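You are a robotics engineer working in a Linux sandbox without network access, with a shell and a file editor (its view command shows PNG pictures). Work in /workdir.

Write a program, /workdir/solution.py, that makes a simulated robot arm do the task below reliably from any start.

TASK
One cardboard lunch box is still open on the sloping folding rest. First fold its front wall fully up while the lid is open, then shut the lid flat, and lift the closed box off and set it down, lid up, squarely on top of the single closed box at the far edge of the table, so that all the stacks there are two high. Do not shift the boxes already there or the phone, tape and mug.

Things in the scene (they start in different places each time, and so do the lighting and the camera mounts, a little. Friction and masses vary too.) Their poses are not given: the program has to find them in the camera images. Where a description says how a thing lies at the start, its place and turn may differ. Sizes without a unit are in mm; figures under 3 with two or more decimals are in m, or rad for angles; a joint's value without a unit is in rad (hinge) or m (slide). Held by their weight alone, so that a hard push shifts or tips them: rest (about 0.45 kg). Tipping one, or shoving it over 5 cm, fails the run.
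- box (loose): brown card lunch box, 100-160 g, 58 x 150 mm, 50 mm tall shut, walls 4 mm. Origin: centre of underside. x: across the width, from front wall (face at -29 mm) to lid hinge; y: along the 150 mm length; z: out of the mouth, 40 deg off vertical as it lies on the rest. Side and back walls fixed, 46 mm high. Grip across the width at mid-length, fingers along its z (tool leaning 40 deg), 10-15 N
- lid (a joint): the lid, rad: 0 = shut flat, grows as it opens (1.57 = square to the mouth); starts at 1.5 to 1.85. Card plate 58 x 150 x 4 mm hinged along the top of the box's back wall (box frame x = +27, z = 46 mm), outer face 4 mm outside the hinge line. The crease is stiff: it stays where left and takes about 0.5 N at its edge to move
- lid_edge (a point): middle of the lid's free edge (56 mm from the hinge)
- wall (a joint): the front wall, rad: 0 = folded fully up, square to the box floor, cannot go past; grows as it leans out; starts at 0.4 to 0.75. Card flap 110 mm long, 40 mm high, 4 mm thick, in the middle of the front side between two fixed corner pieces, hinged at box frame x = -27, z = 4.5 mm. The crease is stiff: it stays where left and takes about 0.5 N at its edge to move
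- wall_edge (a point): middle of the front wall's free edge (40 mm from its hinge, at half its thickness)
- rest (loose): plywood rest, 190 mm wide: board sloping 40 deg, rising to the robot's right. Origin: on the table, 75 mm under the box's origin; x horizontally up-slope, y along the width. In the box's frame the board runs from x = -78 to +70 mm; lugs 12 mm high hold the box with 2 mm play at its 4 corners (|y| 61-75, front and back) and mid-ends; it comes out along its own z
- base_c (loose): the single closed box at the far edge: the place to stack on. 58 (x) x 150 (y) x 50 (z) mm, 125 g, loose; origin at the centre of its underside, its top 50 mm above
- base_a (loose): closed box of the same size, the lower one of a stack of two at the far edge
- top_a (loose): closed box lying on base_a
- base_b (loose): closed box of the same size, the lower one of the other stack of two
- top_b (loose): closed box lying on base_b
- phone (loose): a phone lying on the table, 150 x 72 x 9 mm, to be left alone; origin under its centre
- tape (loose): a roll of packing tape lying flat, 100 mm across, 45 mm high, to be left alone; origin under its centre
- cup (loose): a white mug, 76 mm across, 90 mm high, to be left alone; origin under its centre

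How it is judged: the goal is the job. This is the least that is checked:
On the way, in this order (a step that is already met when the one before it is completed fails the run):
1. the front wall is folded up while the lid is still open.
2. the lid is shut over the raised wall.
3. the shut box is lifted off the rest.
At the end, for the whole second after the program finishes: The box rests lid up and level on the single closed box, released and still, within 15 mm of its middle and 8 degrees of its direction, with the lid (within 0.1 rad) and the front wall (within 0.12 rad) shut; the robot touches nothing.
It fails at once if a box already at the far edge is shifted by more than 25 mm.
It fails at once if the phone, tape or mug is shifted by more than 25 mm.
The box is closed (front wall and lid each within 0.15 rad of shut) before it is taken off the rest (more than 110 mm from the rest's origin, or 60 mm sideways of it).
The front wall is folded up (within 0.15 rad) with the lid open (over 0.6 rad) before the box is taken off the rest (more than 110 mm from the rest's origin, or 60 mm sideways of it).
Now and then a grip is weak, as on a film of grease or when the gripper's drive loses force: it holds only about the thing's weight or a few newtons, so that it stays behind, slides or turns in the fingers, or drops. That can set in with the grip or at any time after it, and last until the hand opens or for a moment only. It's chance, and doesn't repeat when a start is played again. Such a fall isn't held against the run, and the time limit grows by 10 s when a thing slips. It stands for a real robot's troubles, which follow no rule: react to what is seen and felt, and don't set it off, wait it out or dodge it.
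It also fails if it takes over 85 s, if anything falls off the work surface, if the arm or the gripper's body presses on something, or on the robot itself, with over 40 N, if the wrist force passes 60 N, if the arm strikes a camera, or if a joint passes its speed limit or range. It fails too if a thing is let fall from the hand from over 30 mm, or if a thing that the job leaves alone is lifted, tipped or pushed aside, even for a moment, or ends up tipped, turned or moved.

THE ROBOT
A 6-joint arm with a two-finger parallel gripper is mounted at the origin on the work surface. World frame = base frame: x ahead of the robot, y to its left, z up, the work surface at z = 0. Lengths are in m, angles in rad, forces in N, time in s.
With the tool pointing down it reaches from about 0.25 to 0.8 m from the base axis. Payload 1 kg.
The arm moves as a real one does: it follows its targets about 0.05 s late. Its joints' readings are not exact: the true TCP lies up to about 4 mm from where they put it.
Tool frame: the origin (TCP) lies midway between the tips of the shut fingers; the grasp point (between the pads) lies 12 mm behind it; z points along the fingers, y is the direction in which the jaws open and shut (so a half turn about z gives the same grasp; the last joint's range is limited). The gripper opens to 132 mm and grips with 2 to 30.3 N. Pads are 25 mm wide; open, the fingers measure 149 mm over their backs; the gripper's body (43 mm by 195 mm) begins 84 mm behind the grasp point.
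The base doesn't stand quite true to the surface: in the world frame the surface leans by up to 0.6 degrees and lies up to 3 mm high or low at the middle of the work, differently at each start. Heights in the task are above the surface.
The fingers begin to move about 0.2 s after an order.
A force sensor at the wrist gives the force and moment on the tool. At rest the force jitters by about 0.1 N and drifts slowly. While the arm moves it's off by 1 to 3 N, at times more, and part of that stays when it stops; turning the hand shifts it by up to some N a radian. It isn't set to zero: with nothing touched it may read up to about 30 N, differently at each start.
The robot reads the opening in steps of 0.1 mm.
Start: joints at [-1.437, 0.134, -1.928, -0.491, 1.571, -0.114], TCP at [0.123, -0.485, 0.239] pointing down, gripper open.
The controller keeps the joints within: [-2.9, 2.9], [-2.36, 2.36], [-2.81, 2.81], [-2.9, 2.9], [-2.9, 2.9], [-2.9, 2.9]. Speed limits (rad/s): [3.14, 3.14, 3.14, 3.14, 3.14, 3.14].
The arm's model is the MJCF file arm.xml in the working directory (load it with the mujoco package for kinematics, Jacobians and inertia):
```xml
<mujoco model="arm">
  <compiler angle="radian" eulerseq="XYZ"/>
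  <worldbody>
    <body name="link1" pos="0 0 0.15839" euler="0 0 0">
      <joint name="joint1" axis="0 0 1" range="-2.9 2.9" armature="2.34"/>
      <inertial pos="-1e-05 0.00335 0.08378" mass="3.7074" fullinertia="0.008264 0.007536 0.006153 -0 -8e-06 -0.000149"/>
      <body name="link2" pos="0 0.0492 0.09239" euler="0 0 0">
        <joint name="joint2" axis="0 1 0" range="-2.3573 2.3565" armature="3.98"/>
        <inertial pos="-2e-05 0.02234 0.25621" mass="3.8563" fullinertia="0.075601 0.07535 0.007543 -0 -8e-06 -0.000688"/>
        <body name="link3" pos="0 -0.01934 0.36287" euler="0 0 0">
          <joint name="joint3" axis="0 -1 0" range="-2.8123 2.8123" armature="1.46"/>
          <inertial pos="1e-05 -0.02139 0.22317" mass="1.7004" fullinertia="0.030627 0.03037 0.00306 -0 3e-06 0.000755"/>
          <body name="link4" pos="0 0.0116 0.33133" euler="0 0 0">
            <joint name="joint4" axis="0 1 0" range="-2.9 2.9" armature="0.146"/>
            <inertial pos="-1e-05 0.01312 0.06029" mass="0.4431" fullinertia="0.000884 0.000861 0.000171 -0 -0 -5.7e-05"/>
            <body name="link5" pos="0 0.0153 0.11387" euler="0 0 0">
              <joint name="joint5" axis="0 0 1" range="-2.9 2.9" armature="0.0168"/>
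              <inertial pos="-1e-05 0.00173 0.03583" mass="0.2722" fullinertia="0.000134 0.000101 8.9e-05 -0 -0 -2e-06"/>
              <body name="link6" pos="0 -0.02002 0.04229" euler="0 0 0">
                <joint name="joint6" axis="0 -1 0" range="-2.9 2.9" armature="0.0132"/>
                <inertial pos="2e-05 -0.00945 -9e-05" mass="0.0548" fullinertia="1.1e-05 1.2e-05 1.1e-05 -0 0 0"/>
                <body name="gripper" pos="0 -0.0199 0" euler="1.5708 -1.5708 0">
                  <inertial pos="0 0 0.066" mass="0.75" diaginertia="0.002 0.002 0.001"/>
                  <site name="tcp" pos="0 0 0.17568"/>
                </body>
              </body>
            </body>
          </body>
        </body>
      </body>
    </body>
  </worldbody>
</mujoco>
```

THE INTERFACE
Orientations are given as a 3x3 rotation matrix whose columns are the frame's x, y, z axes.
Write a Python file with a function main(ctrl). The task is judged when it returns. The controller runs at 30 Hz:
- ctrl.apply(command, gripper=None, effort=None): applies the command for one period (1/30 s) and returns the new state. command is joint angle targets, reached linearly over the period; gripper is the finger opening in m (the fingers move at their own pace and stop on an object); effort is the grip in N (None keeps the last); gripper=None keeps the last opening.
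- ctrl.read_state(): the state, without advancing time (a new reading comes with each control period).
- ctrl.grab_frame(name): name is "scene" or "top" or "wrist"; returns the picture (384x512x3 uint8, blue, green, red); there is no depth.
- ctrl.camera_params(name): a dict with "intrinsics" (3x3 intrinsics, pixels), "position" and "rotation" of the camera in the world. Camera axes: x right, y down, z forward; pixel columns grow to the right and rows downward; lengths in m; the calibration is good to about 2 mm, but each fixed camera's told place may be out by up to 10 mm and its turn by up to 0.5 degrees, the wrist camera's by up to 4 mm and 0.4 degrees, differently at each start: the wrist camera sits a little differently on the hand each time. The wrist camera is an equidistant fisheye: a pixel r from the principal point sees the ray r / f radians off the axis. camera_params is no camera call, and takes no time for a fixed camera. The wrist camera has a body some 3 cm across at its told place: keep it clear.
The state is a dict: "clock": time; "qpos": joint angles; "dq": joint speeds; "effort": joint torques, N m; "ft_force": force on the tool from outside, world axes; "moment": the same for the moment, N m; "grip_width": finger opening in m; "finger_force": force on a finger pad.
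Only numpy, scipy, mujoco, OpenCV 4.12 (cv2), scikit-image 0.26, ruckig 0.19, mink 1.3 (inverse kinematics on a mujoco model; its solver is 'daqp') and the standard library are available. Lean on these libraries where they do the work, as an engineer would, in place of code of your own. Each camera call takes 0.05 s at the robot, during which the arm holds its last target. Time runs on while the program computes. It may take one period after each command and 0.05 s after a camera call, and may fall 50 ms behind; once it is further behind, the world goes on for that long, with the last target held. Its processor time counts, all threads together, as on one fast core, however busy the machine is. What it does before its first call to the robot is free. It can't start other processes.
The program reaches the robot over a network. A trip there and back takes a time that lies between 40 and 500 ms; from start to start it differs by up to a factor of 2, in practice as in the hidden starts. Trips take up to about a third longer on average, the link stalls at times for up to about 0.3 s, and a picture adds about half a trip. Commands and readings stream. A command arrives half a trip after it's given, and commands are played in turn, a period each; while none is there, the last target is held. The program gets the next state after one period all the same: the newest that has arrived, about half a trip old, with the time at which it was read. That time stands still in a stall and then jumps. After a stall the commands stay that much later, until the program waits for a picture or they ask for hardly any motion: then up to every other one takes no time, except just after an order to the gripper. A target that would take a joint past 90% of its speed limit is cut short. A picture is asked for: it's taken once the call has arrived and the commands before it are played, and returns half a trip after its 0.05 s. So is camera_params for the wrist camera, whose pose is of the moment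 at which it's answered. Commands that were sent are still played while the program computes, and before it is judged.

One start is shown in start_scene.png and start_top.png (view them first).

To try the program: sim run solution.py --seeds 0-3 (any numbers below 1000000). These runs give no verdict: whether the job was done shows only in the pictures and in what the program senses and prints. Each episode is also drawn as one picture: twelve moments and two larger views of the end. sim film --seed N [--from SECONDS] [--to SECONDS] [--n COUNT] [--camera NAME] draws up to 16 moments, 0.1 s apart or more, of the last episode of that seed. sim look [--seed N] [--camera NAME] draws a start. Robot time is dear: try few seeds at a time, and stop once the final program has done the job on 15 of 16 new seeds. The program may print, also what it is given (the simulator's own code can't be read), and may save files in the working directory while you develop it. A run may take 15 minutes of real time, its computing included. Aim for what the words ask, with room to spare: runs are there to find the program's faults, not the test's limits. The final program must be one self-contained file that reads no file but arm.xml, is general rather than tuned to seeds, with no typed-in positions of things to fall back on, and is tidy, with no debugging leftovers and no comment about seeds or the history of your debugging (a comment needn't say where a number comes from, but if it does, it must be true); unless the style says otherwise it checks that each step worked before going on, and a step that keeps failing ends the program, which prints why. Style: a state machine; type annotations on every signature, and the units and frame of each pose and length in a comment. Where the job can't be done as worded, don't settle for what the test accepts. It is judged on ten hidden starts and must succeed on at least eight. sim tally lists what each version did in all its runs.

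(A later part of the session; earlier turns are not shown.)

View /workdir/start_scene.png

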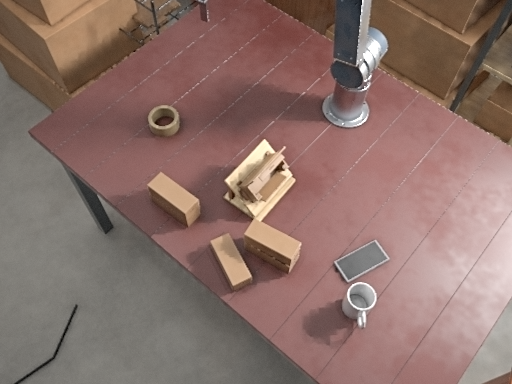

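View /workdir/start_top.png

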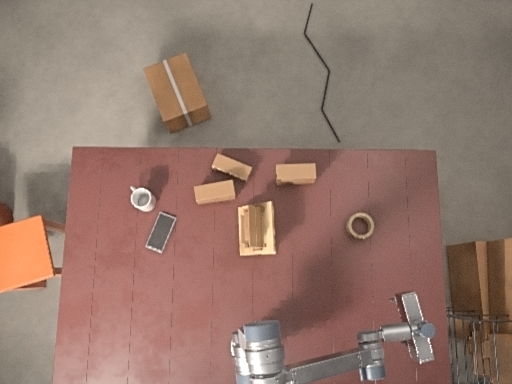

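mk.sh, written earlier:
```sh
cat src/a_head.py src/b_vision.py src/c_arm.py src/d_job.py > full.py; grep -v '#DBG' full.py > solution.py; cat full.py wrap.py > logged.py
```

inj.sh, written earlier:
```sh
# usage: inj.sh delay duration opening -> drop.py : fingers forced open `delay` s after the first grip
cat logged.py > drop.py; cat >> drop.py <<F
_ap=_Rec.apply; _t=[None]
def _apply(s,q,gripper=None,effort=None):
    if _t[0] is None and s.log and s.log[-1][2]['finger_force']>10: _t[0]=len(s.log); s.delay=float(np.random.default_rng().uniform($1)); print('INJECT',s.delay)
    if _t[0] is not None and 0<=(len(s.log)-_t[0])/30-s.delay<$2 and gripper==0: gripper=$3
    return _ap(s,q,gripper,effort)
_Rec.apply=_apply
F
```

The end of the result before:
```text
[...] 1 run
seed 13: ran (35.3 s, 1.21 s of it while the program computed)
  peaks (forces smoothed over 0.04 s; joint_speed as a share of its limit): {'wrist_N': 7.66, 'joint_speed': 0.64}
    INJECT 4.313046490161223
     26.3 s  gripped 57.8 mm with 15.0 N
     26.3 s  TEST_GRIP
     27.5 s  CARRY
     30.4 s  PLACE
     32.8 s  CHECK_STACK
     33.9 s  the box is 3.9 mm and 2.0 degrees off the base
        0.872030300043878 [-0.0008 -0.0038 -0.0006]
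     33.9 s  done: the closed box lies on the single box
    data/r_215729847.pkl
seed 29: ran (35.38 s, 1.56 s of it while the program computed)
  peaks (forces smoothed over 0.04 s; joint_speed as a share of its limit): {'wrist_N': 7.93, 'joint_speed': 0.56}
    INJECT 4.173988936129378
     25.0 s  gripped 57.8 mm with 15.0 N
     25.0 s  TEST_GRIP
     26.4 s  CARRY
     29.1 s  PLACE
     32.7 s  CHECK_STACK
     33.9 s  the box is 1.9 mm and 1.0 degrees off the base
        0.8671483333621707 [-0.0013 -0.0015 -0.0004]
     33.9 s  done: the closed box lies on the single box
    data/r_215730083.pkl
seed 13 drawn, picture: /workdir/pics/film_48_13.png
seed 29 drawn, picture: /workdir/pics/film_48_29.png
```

```bash
cd /workdir; grep -c -E "DBG|pickle|INJECT" solution.py; sim run solution.py --seeds 2000-2007 > v1.txt; grep -v -E " s  [A-Z_]+$|printed|drawn" v1.txt; grep -c " s  [A-Z_]*$" v1.txt
```

```text
0
seed 2000: ran (36.09 s, 1.43 s of it while the program computed)
  peaks (forces smoothed over 0.04 s; joint_speed as a share of its limit): {'wrist_N': 5.51, 'joint_speed': 0.48}
      8.2 s  lid at 1.82 rad, wall at 0.49 rad
     12.4 s  the wall is felt at its stop
     14.6 s  lid at 1.81 rad, wall at 0.01 rad
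     20.6 s  the lid is firm at 0.03 rad
     22.3 s  lid at 0.05 rad
     25.1 s  gripped 57.8 mm with 15.0 N
     34.7 s  the box is 1.0 mm and 0.1 degrees off the base
     34.7 s  done: the closed box lies on the single box
seed 2001: ran (37.05 s, 1.39 s of it while the program computed)
  peaks (forces smoothed over 0.04 s; joint_speed as a share of its limit): {'wrist_N': 6.34, 'joint_speed': 0.62}
      8.1 s  lid at 1.68 rad, wall at 0.62 rad
     12.7 s  the wall is felt at its stop
     14.8 s  lid at 1.68 rad, wall at 0.00 rad
     20.5 s  the lid is firm at 0.04 rad
     22.1 s  lid at 0.06 rad
     25.2 s  gripped 57.8 mm with 15.0 N
     35.7 s  the box is 0.4 mm and 0.1 degrees off the base
     35.7 s  done: the closed box lies on the single box
seed 2002: ran (36.43 s, 1.23 s of it while the program computed)
  peaks (forces smoothed over 0.04 s; joint_speed as a share of its limit): {'wrist_N': 9.37, 'joint_speed': 0.48}
      8.4 s  lid at 1.58 rad, wall at 0.69 rad
     13.0 s  the wall is felt at its stop
     15.1 s  lid at 1.58 rad, wall at 0.00 rad
     20.7 s  the lid is firm at 0.03 rad
     22.3 s  lid at 0.03 rad
     25.1 s  gripped 57.8 mm with 15.0 N
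     35.0 s  the box is 1.1 mm and 0.0 degrees off the base
     35.0 s  done: the closed box lies on the single box
seed 2003: ran (36.73 s, 1.32 s of it while the program computed)
  peaks (forces smoothed over 0.04 s; joint_speed as a share of its limit): {'wrist_N': 7.49, 'joint_speed': 0.5}
      8.2 s  lid at 1.60 rad, wall at 0.55 rad
     12.5 s  the wall is felt at its stop
     14.7 s  lid at 1.55 rad, wall at 0.07 rad
     20.5 s  the lid is firm at 0.03 rad
     22.3 s  lid at 0.05 rad
     25.1 s  gripped 57.8 mm with 15.0 N
     35.3 s  the box is 1.4 mm and 0.1 degrees off the base
     35.3 s  done: the closed box lies on the single box
seed 2004: ran (35.79 s, 1.58 s of it while the program computed)
  peaks (forces smoothed over 0.04 s; joint_speed as a share of its limit): {'wrist_N': 6.92, 'joint_speed': 0.64}
      7.6 s  lid at 1.67 rad, wall at 0.77 rad
     12.4 s  the wall is felt at its stop
     14.5 s  lid at 1.68 rad, wall at 0.00 rad
     20.2 s  the lid is firm at 0.04 rad
     21.9 s  lid at 0.07 rad
     24.6 s  gripped 57.8 mm with 15.0 N
     34.4 s  the box is 1.4 mm and 0.1 degrees off the base
     34.4 s  done: the closed box lies on the single box
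seed 2005: ran (36.46 s, 1.23 s of it while the program computed)
  peaks (forces smoothed over 0.04 s; joint_speed as a share of its limit): {'wrist_N': 5.93, 'joint_speed': 0.64}
      8.6 s  lid at 1.85 rad, wall at 0.43 rad
     12.8 s  the wall is felt at its stop
     15.0 s  lid at 1.85 rad, wall at -0.00 rad
     21.1 s  the lid is firm at 0.02 rad
     22.7 s  lid at 0.07 rad
     25.6 s  gripped 57.9 mm with 15.0 N
     35.1 s  the box is 0.4 mm and 0.1 degrees off the base
     35.1 s  done: the closed box lies on the single box
seed 2006: ran (35.69 s, 1.19 s of it while the program computed)
  peaks (forces smoothed over 0.04 s; joint_speed as a share of its limit): {'wrist_N': 6.85, 'joint_speed': 0.48}
      8.0 s  lid at 1.82 rad, wall at 0.48 rad
     12.2 s  the wall is felt at its stop
     14.3 s  lid at 1.83 rad, wall at -0.00 rad
     20.0 s  the lid is firm at 0.06 rad
     21.7 s  lid at 0.08 rad
     24.4 s  gripped 57.8 mm with 15.0 N
     34.3 s  the box is 0.8 mm and 0.1 degrees off the base
     34.3 s  done: the closed box lies on the single box
seed 2007: ran (35.74 s, 1.26 s of it while the program computed)
  peaks (forces smoothed over 0.04 s; joint_speed as a share of its limit): {'wrist_N': 5.78, 'joint_speed': 0.65}
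      8.5 s  lid at 1.51 rad, wall at 0.52 rad
     12.7 s  the wall is felt at its stop
     14.8 s  lid at 1.52 rad, wall at 0.00 rad
     20.2 s  the lid is firm at 0.04 rad
     21.9 s  lid at 0.03 rad
     24.5 s  gripped 57.9 mm with 15.0 N
     34.4 s  the box is 0.8 mm and 0.0 degrees off the base
     34.4 s  done: the closed box lies on the single box
8 run
80
```

```bash
cd /workdir; sim run solution.py --seeds 2008-2015 > v2.txt; grep -v -E " s  [A-Z_]+$|printed|drawn" v2.txt; grep -c " s  [A-Z_]*$" v2.txt; python - <<'E'
import re,cv2,numpy as np
fs=re.findall(r'picture: (\S+)',open('v1.txt').read()+open('v2.txt').read()); print(len(fs))
ims=[]
for f in fs:
    im=cv2.imread(f); ims.append(cv2.resize(im[-452:],None,fx=.42,fy=.42,interpolation=cv2.INTER_AREA))
while len(ims)%4: ims.append(ims[0]*0)
cv2.imwrite('m.png',np.vstack([np.hstack(ims[i:i+4]) for i in range(0,len(ims),4)]))
E
sim film --seed 2003 --from 11 --to 15 --n 8 --camera wrist
```

View /workdir/m.png

```text
seed 2008: ran (36.53 s, 1.23 s of it while the program computed)
  peaks (forces smoothed over 0.04 s; joint_speed as a share of its limit): {'wrist_N': 5.97, 'joint_speed': 0.5}
      8.2 s  lid at 1.85 rad, wall at 0.50 rad
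     12.6 s  the wall is felt at its stop
     14.7 s  lid at 1.85 rad, wall at -0.00 rad
     20.7 s  the lid is firm at 0.02 rad
     22.4 s  lid at 0.06 rad
     25.1 s  gripped 57.8 mm with 15.0 N
     35.2 s  the box is 2.4 mm and 0.1 degrees off the base
     35.2 s  done: the closed box lies on the single box
seed 2009: ran (36.73 s, 1.25 s of it while the program computed)
  peaks (forces smoothed over 0.04 s; joint_speed as a share of its limit): {'wrist_N': 7.06, 'joint_speed': 0.64}
      8.7 s  lid at 1.61 rad, wall at 0.82 rad
     13.6 s  the wall is felt at its stop
     15.7 s  lid at 1.63 rad, wall at 0.00 rad
     21.4 s  the lid is firm at 0.04 rad
     23.0 s  lid at 0.04 rad
     25.8 s  gripped 57.8 mm with 15.0 N
     35.4 s  the box is 1.9 mm and 0.0 degrees off the base
     35.4 s  done: the closed box lies on the single box
seed 2010: ran (38.13 s, 1.62 s of it while the program computed)
  peaks (forces smoothed over 0.04 s; joint_speed as a share of its limit): {'wrist_N': 6.87, 'joint_speed': 0.57}
      8.6 s  lid at 1.80 rad, wall at 0.81 rad
     13.4 s  the wall is felt at its stop
     15.5 s  lid at 1.80 rad, wall at -0.00 rad
     21.4 s  the lid is firm at 0.04 rad
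     23.2 s  lid at 0.05 rad
     25.9 s  gripped 57.8 mm with 15.0 N
     36.7 s  the box is 1.7 mm and 0.0 degrees off the base
     36.7 s  done: the closed box lies on the single box
seed 2011: ran (35.85 s, 1.32 s of it while the program computed)
  peaks (forces smoothed over 0.04 s; joint_speed as a share of its limit): {'wrist_N': 6.76, 'joint_speed': 0.61}
      7.9 s  lid at 1.53 rad, wall at 0.74 rad
     12.6 s  the wall is felt at its stop
     14.8 s  lid at 1.54 rad, wall at 0.00 rad
     20.3 s  the lid is firm at 0.03 rad
     22.0 s  lid at 0.06 rad
     24.7 s  gripped 57.8 mm with 15.0 N
     34.5 s  the box is 1.5 mm and 0.1 degrees off the base
     34.5 s  done: the closed box lies on the single box
seed 2012: ran (35.43 s, 1.47 s of it while the program computed)
  peaks (forces smoothed over 0.04 s; joint_speed as a share of its limit): {'wrist_N': 6.85, 'joint_speed': 0.48}
      7.8 s  lid at 1.58 rad, wall at 0.41 rad
     11.9 s  the wall is felt at its stop
     14.0 s  lid at 1.58 rad, wall at 0.02 rad
     19.6 s  the lid is firm at 0.04 rad
     21.2 s  lid at 0.06 rad
     24.0 s  gripped 57.8 mm with 15.0 N
     34.1 s  the box is 1.8 mm and 0.0 degrees off the base
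     34.1 s  done: the closed box lies on the single box
seed 2013: ran (35.68 s, 1.18 s of it while the program computed)
  peaks (forces smoothed over 0.04 s; joint_speed as a share of its limit): {'wrist_N': 7.61, 'joint_speed': 0.51}
      8.0 s  lid at 1.53 rad, wall at 0.62 rad
     12.5 s  the wall is felt at its stop
     14.7 s  lid at 1.52 rad, wall at 0.02 rad
     20.0 s  the lid is firm at 0.06 rad
     21.8 s  lid at 0.07 rad
     24.6 s  gripped 57.8 mm with 15.0 N
     34.3 s  the box is 1.2 mm and 0.0 degrees off the base
     34.3 s  done: the closed box lies on the single box
seed 2014: ran (36.11 s, 1.32 s of it while the program computed)
  peaks (forces smoothed over 0.04 s; joint_speed as a share of its limit): {'wrist_N': 7.11, 'joint_speed': 0.61}
      8.2 s  lid at 1.80 rad, wall at 0.65 rad
     12.7 s  the wall is felt at its stop
     14.8 s  lid at 1.81 rad, wall at -0.01 rad
     20.7 s  the lid is firm at 0.03 rad
     22.4 s  lid at 0.06 rad
     25.1 s  gripped 57.8 mm with 15.0 N
     34.8 s  the box is 0.9 mm and 0.2 degrees off the base
     34.8 s  done: the closed box lies on the single box
seed 2015: ran (36.26 s, 1.24 s of it while the program computed)
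  peaks (forces smoothed over 0.04 s; joint_speed as a share of its limit): {'wrist_N': 6.55, 'joint_speed': 0.62}
      8.3 s  lid at 1.72 rad, wall at 0.45 rad
     12.4 s  the wall is felt at its stop
     14.6 s  lid at 1.72 rad, wall at 0.01 rad
     20.3 s  the lid is firm at 0.04 rad
     22.1 s  lid at 0.05 rad
     24.8 s  gripped 57.8 mm with 15.0 N
     34.9 s  the box is 0.6 mm and 0.1 degrees off the base
     34.9 s  done: the closed box lies on the single box
8 run
80
16
picture: /workdir/pics/part_3_2003.png
```

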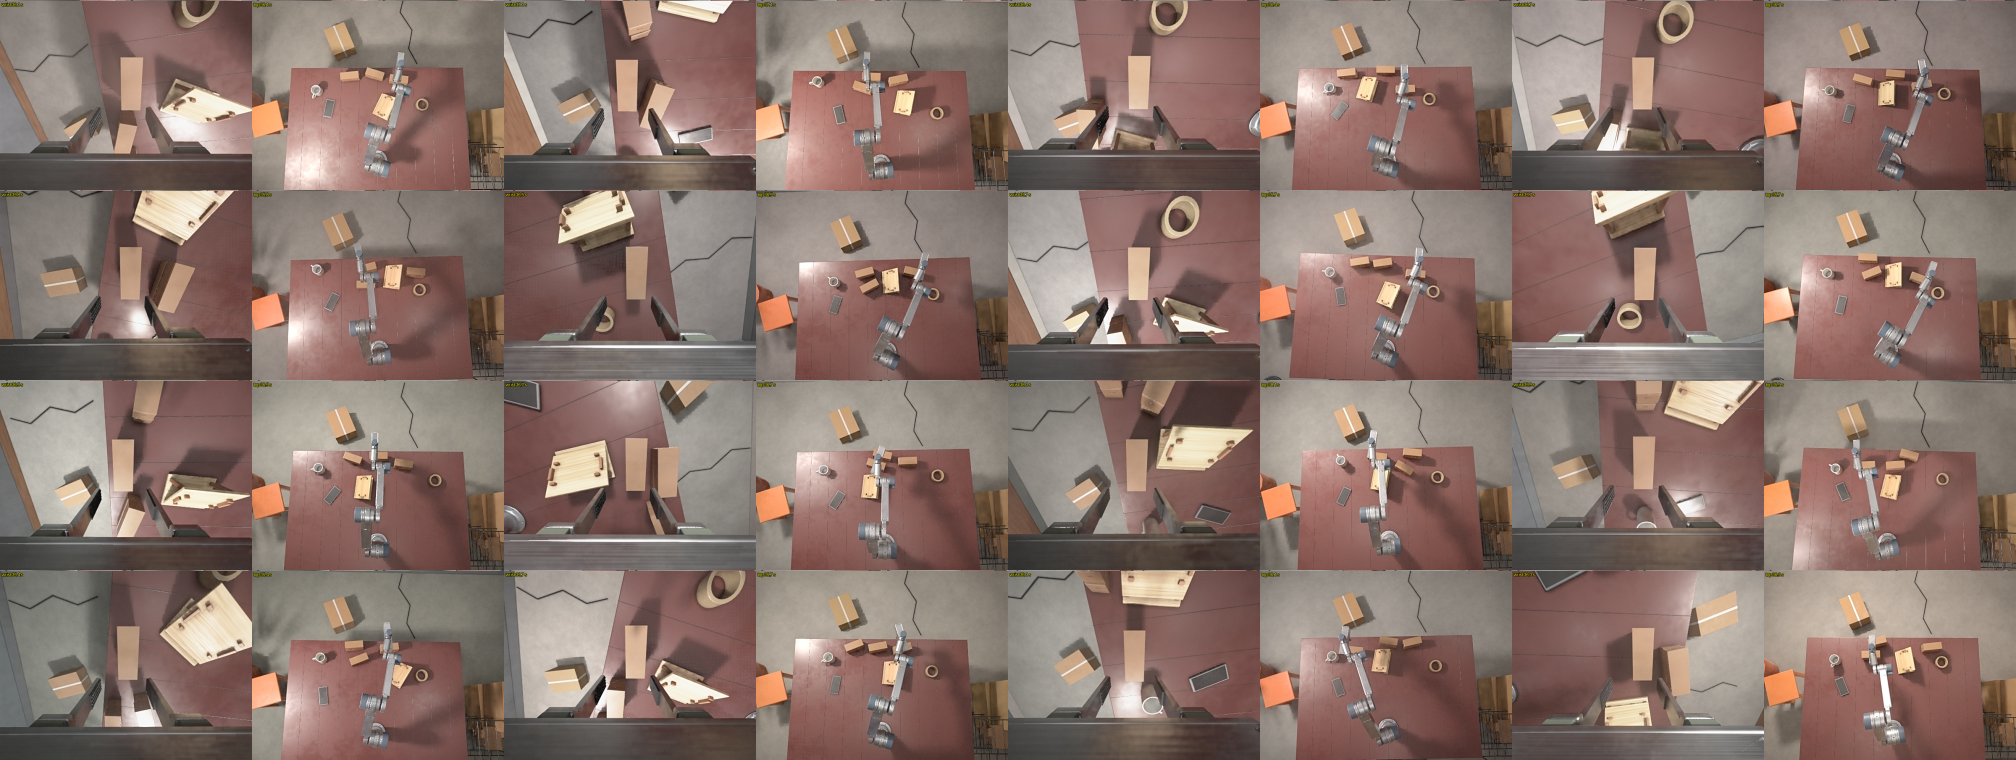

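View /workdir/pics/part_3_2003.png

```bash
cd /workdir; cp $(grep -o '/workdir/pics/.*2009.png' v2.txt) m.png; sim tally solution.py; mkdir -p dev && mv probe*.py t.py t2.py t3.py dev.py show.py wrap.py drop.py logged.py full.py mk.sh inj.sh looks.txt v1.txt v2.txt m0.png m1.png m2.png src data dev/; python -c "
import ast;t=ast.parse(open('solution.py').read())
print([f.name for f in ast.walk(t) if isinstance(f,ast.FunctionDef) and (f.returns is None or any(a.annotation is None and a.arg!='self' for a in f.args.args))])"; grep -n -i "seed" solution.py; ls
```

View /workdir/m.png

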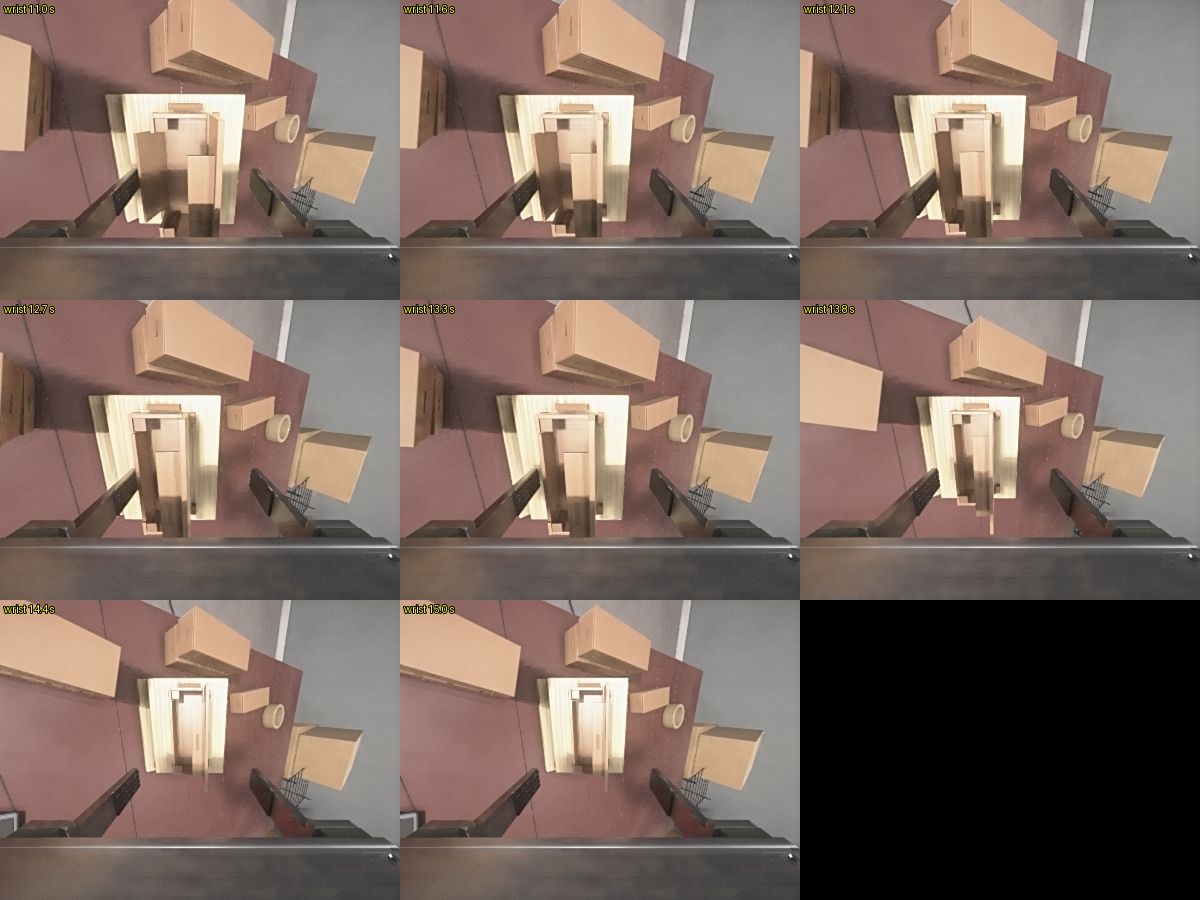

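```text
versions 1-3: 5 runs
version 4, logged.py: 4 runs, on seeds 0-3; peak wrist force 12 N, highest fall 4 mm, largest shift of a thing to be left alone 0 mm
version 5, logged.py: 8 runs, on seeds 4-11; peak wrist force 8 N, highest fall 0 mm, largest shift of a thing to be left alone 0 mm
version 6, drop.py: 4 runs, on seeds 6-9; peak wrist force 23 N, highest fall 81 mm, largest shift of a thing to be left alone 64 mm
version 7, drop.py: 4 runs, on seeds 12-15; peak wrist force 28 N, highest fall 77 mm, largest shift of a thing to be left alone 2 mm
version 8, logged.py: 8 runs, on seeds 15-22; peak wrist force 9 N, highest fall 0 mm, largest shift of a thing to be left alone 0 mm
version 9, drop.py: 3 runs, on seeds 23-25; peak wrist force 15 N, highest fall 25 mm, largest shift of a thing to be left alone 0 mm
version 10, drop.py: 2 runs, on seeds 17,23; peak wrist force 7 N, highest fall 0 mm, largest shift of a thing to be left alone 0 mm
version 11, drop.py: 3 runs, on seeds 24,26-27; peak wrist force 8 N, highest fall 40 mm, largest shift of a thing to be left alone 2 mm
version 12, logged.py: 4 runs, on seeds 106,134,136,145; peak wrist force 8 N, highest fall 0 mm, largest shift of a thing to be left alone 0 mm
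version 13, drop.py: 1 runs, on seeds 28; peak wrist force 6 N, highest fall 20 mm, largest shift of a thing to be left alone 0 mm
version 14, drop.py: 2 runs, on seeds 13,29; peak wrist force 8 N, highest fall 21 mm, largest shift of a thing to be left alone 1 mm
version 15, solution.py as it stands: 16 runs, on seeds 2000-2015; peak wrist force 9 N, highest fall 0 mm, largest shift of a thing to be left alone 0 mm
[]
728:    def solve(self, pose: Array, seed: Array) -> Array:
729:        """Joint angles (rad) near `seed` that put the tool at `pose`."""
730:        self.configuration.update(seed)
781:        seed = self.target.copy()
782:        seed[0] = np.arctan2(pose[1, 3], pose[0, 3])
783:        seed[5] = 0.0
784:        for joints in profile(self.target, self.solve(pose, seed), 1.5, 3.0):
arm.xml
dev
m.png
pics
solution.py
start_scene.png
start_top.png
```

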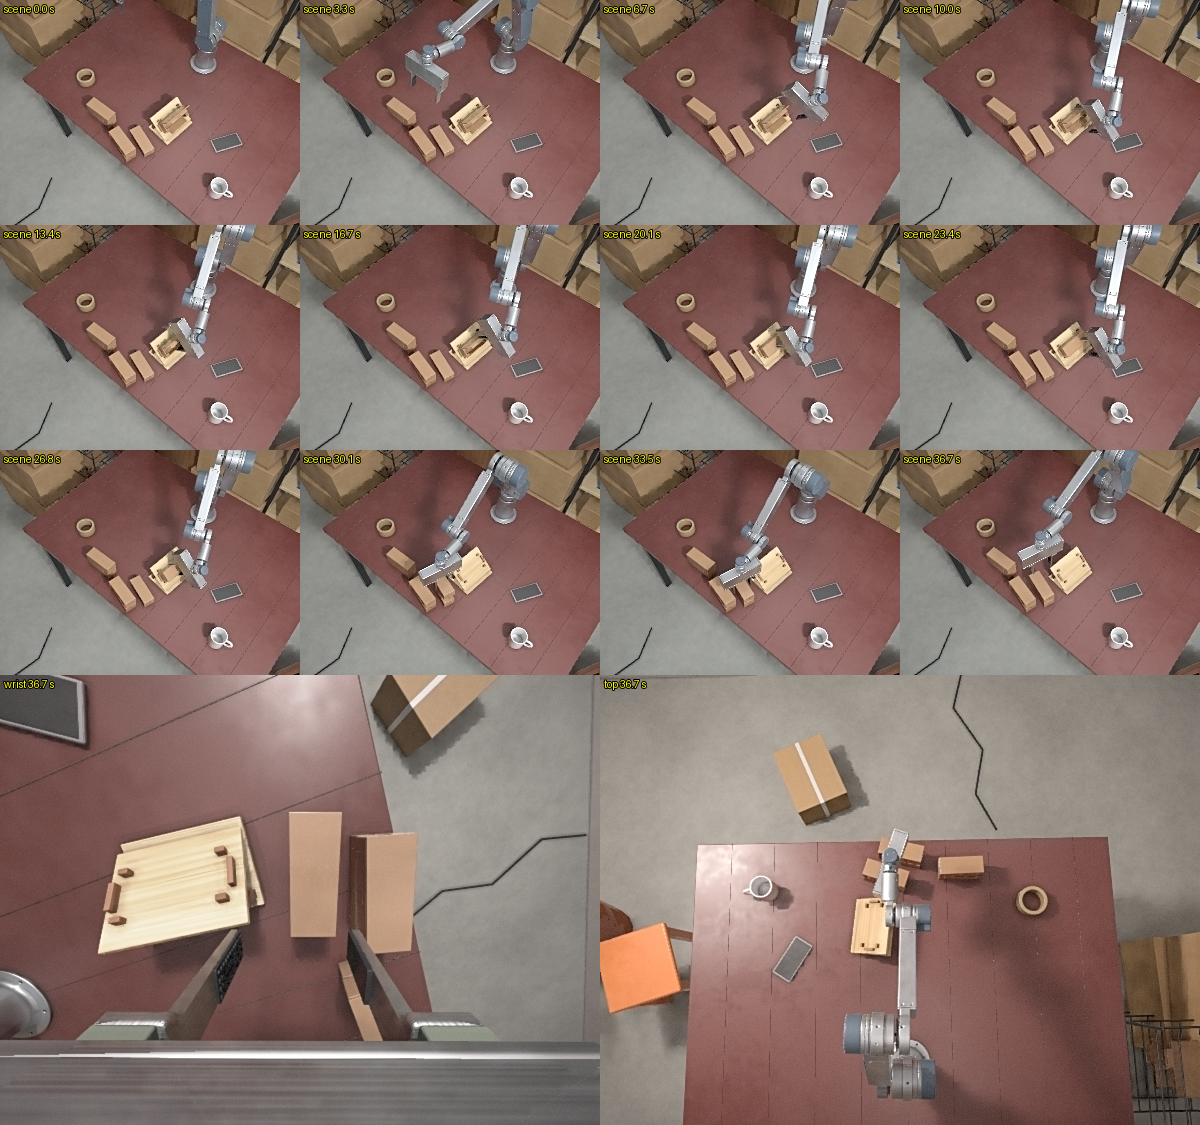

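```bash
cd /workdir && ls -la && python -m py_compile solution.py && echo compiled && wc -l solution.py && sim tally | tail -40
```

```text
total 2392
drwxr-xr-x  4 agent agent    4096 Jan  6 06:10 .
drwxr-xr-x 23 root  root     4096 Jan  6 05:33 ..
-rw-r--r--  1 agent agent    2076 Jan  1  1970 arm.xml
drwxr-xr-x  4 agent agent    4096 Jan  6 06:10 dev
-rw-r--r--  1 agent agent 1821502 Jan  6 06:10 m.png
drwxr-xr-x  2 agent agent    4096 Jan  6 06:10 pics
-rw-r--r--  1 agent agent   66452 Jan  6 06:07 solution.py
-rw-r--r--  1 agent agent  266514 Jan  1  1970 start_scene.png
-rw-r--r--  1 agent agent  264745 Jan  1  1970 start_top.png
compiled
1330 solution.py
versions 1-3: 5 runs
version 4, logged.py: 4 runs, on seeds 0-3; peak wrist force 12 N, highest fall 4 mm, largest shift of a thing to be left alone 0 mm
version 5, logged.py: 8 runs, on seeds 4-11; peak wrist force 8 N, highest fall 0 mm, largest shift of a thing to be left alone 0 mm
version 6, drop.py: 4 runs, on seeds 6-9; peak wrist force 23 N, highest fall 81 mm, largest shift of a thing to be left alone 64 mm
version 7, drop.py: 4 runs, on seeds 12-15; peak wrist force 28 N, highest fall 77 mm, largest shift of a thing to be left alone 2 mm
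version 8, logged.py: 8 runs, on seeds 15-22; peak wrist force 9 N, highest fall 0 mm, largest shift of a thing to be left alone 0 mm
version 9, drop.py: 3 runs, on seeds 23-25; peak wrist force 15 N, highest fall 25 mm, largest shift of a thing to be left alone 0 mm
version 10, drop.py: 2 runs, on seeds 17,23; peak wrist force 7 N, highest fall 0 mm, largest shift of a thing to be left alone 0 mm
version 11, drop.py: 3 runs, on seeds 24,26-27; peak wrist force 8 N, highest fall 40 mm, largest shift of a thing to be left alone 2 mm
version 12, logged.py: 4 runs, on seeds 106,134,136,145; peak wrist force 8 N, highest fall 0 mm, largest shift of a thing to be left alone 0 mm
version 13, drop.py: 1 runs, on seeds 28; peak wrist force 6 N, highest fall 20 mm, largest shift of a thing to be left alone 0 mm
version 14, drop.py: 2 runs, on seeds 13,29; peak wrist force 8 N, highest fall 21 mm, largest shift of a thing to be left alone 1 mm
version 15, solution.py as it stands: 16 runs, on seeds 2000-2015; peak wrist force 9 N, highest fall 0 mm, largest shift of a thing to be left alone 0 mm
```

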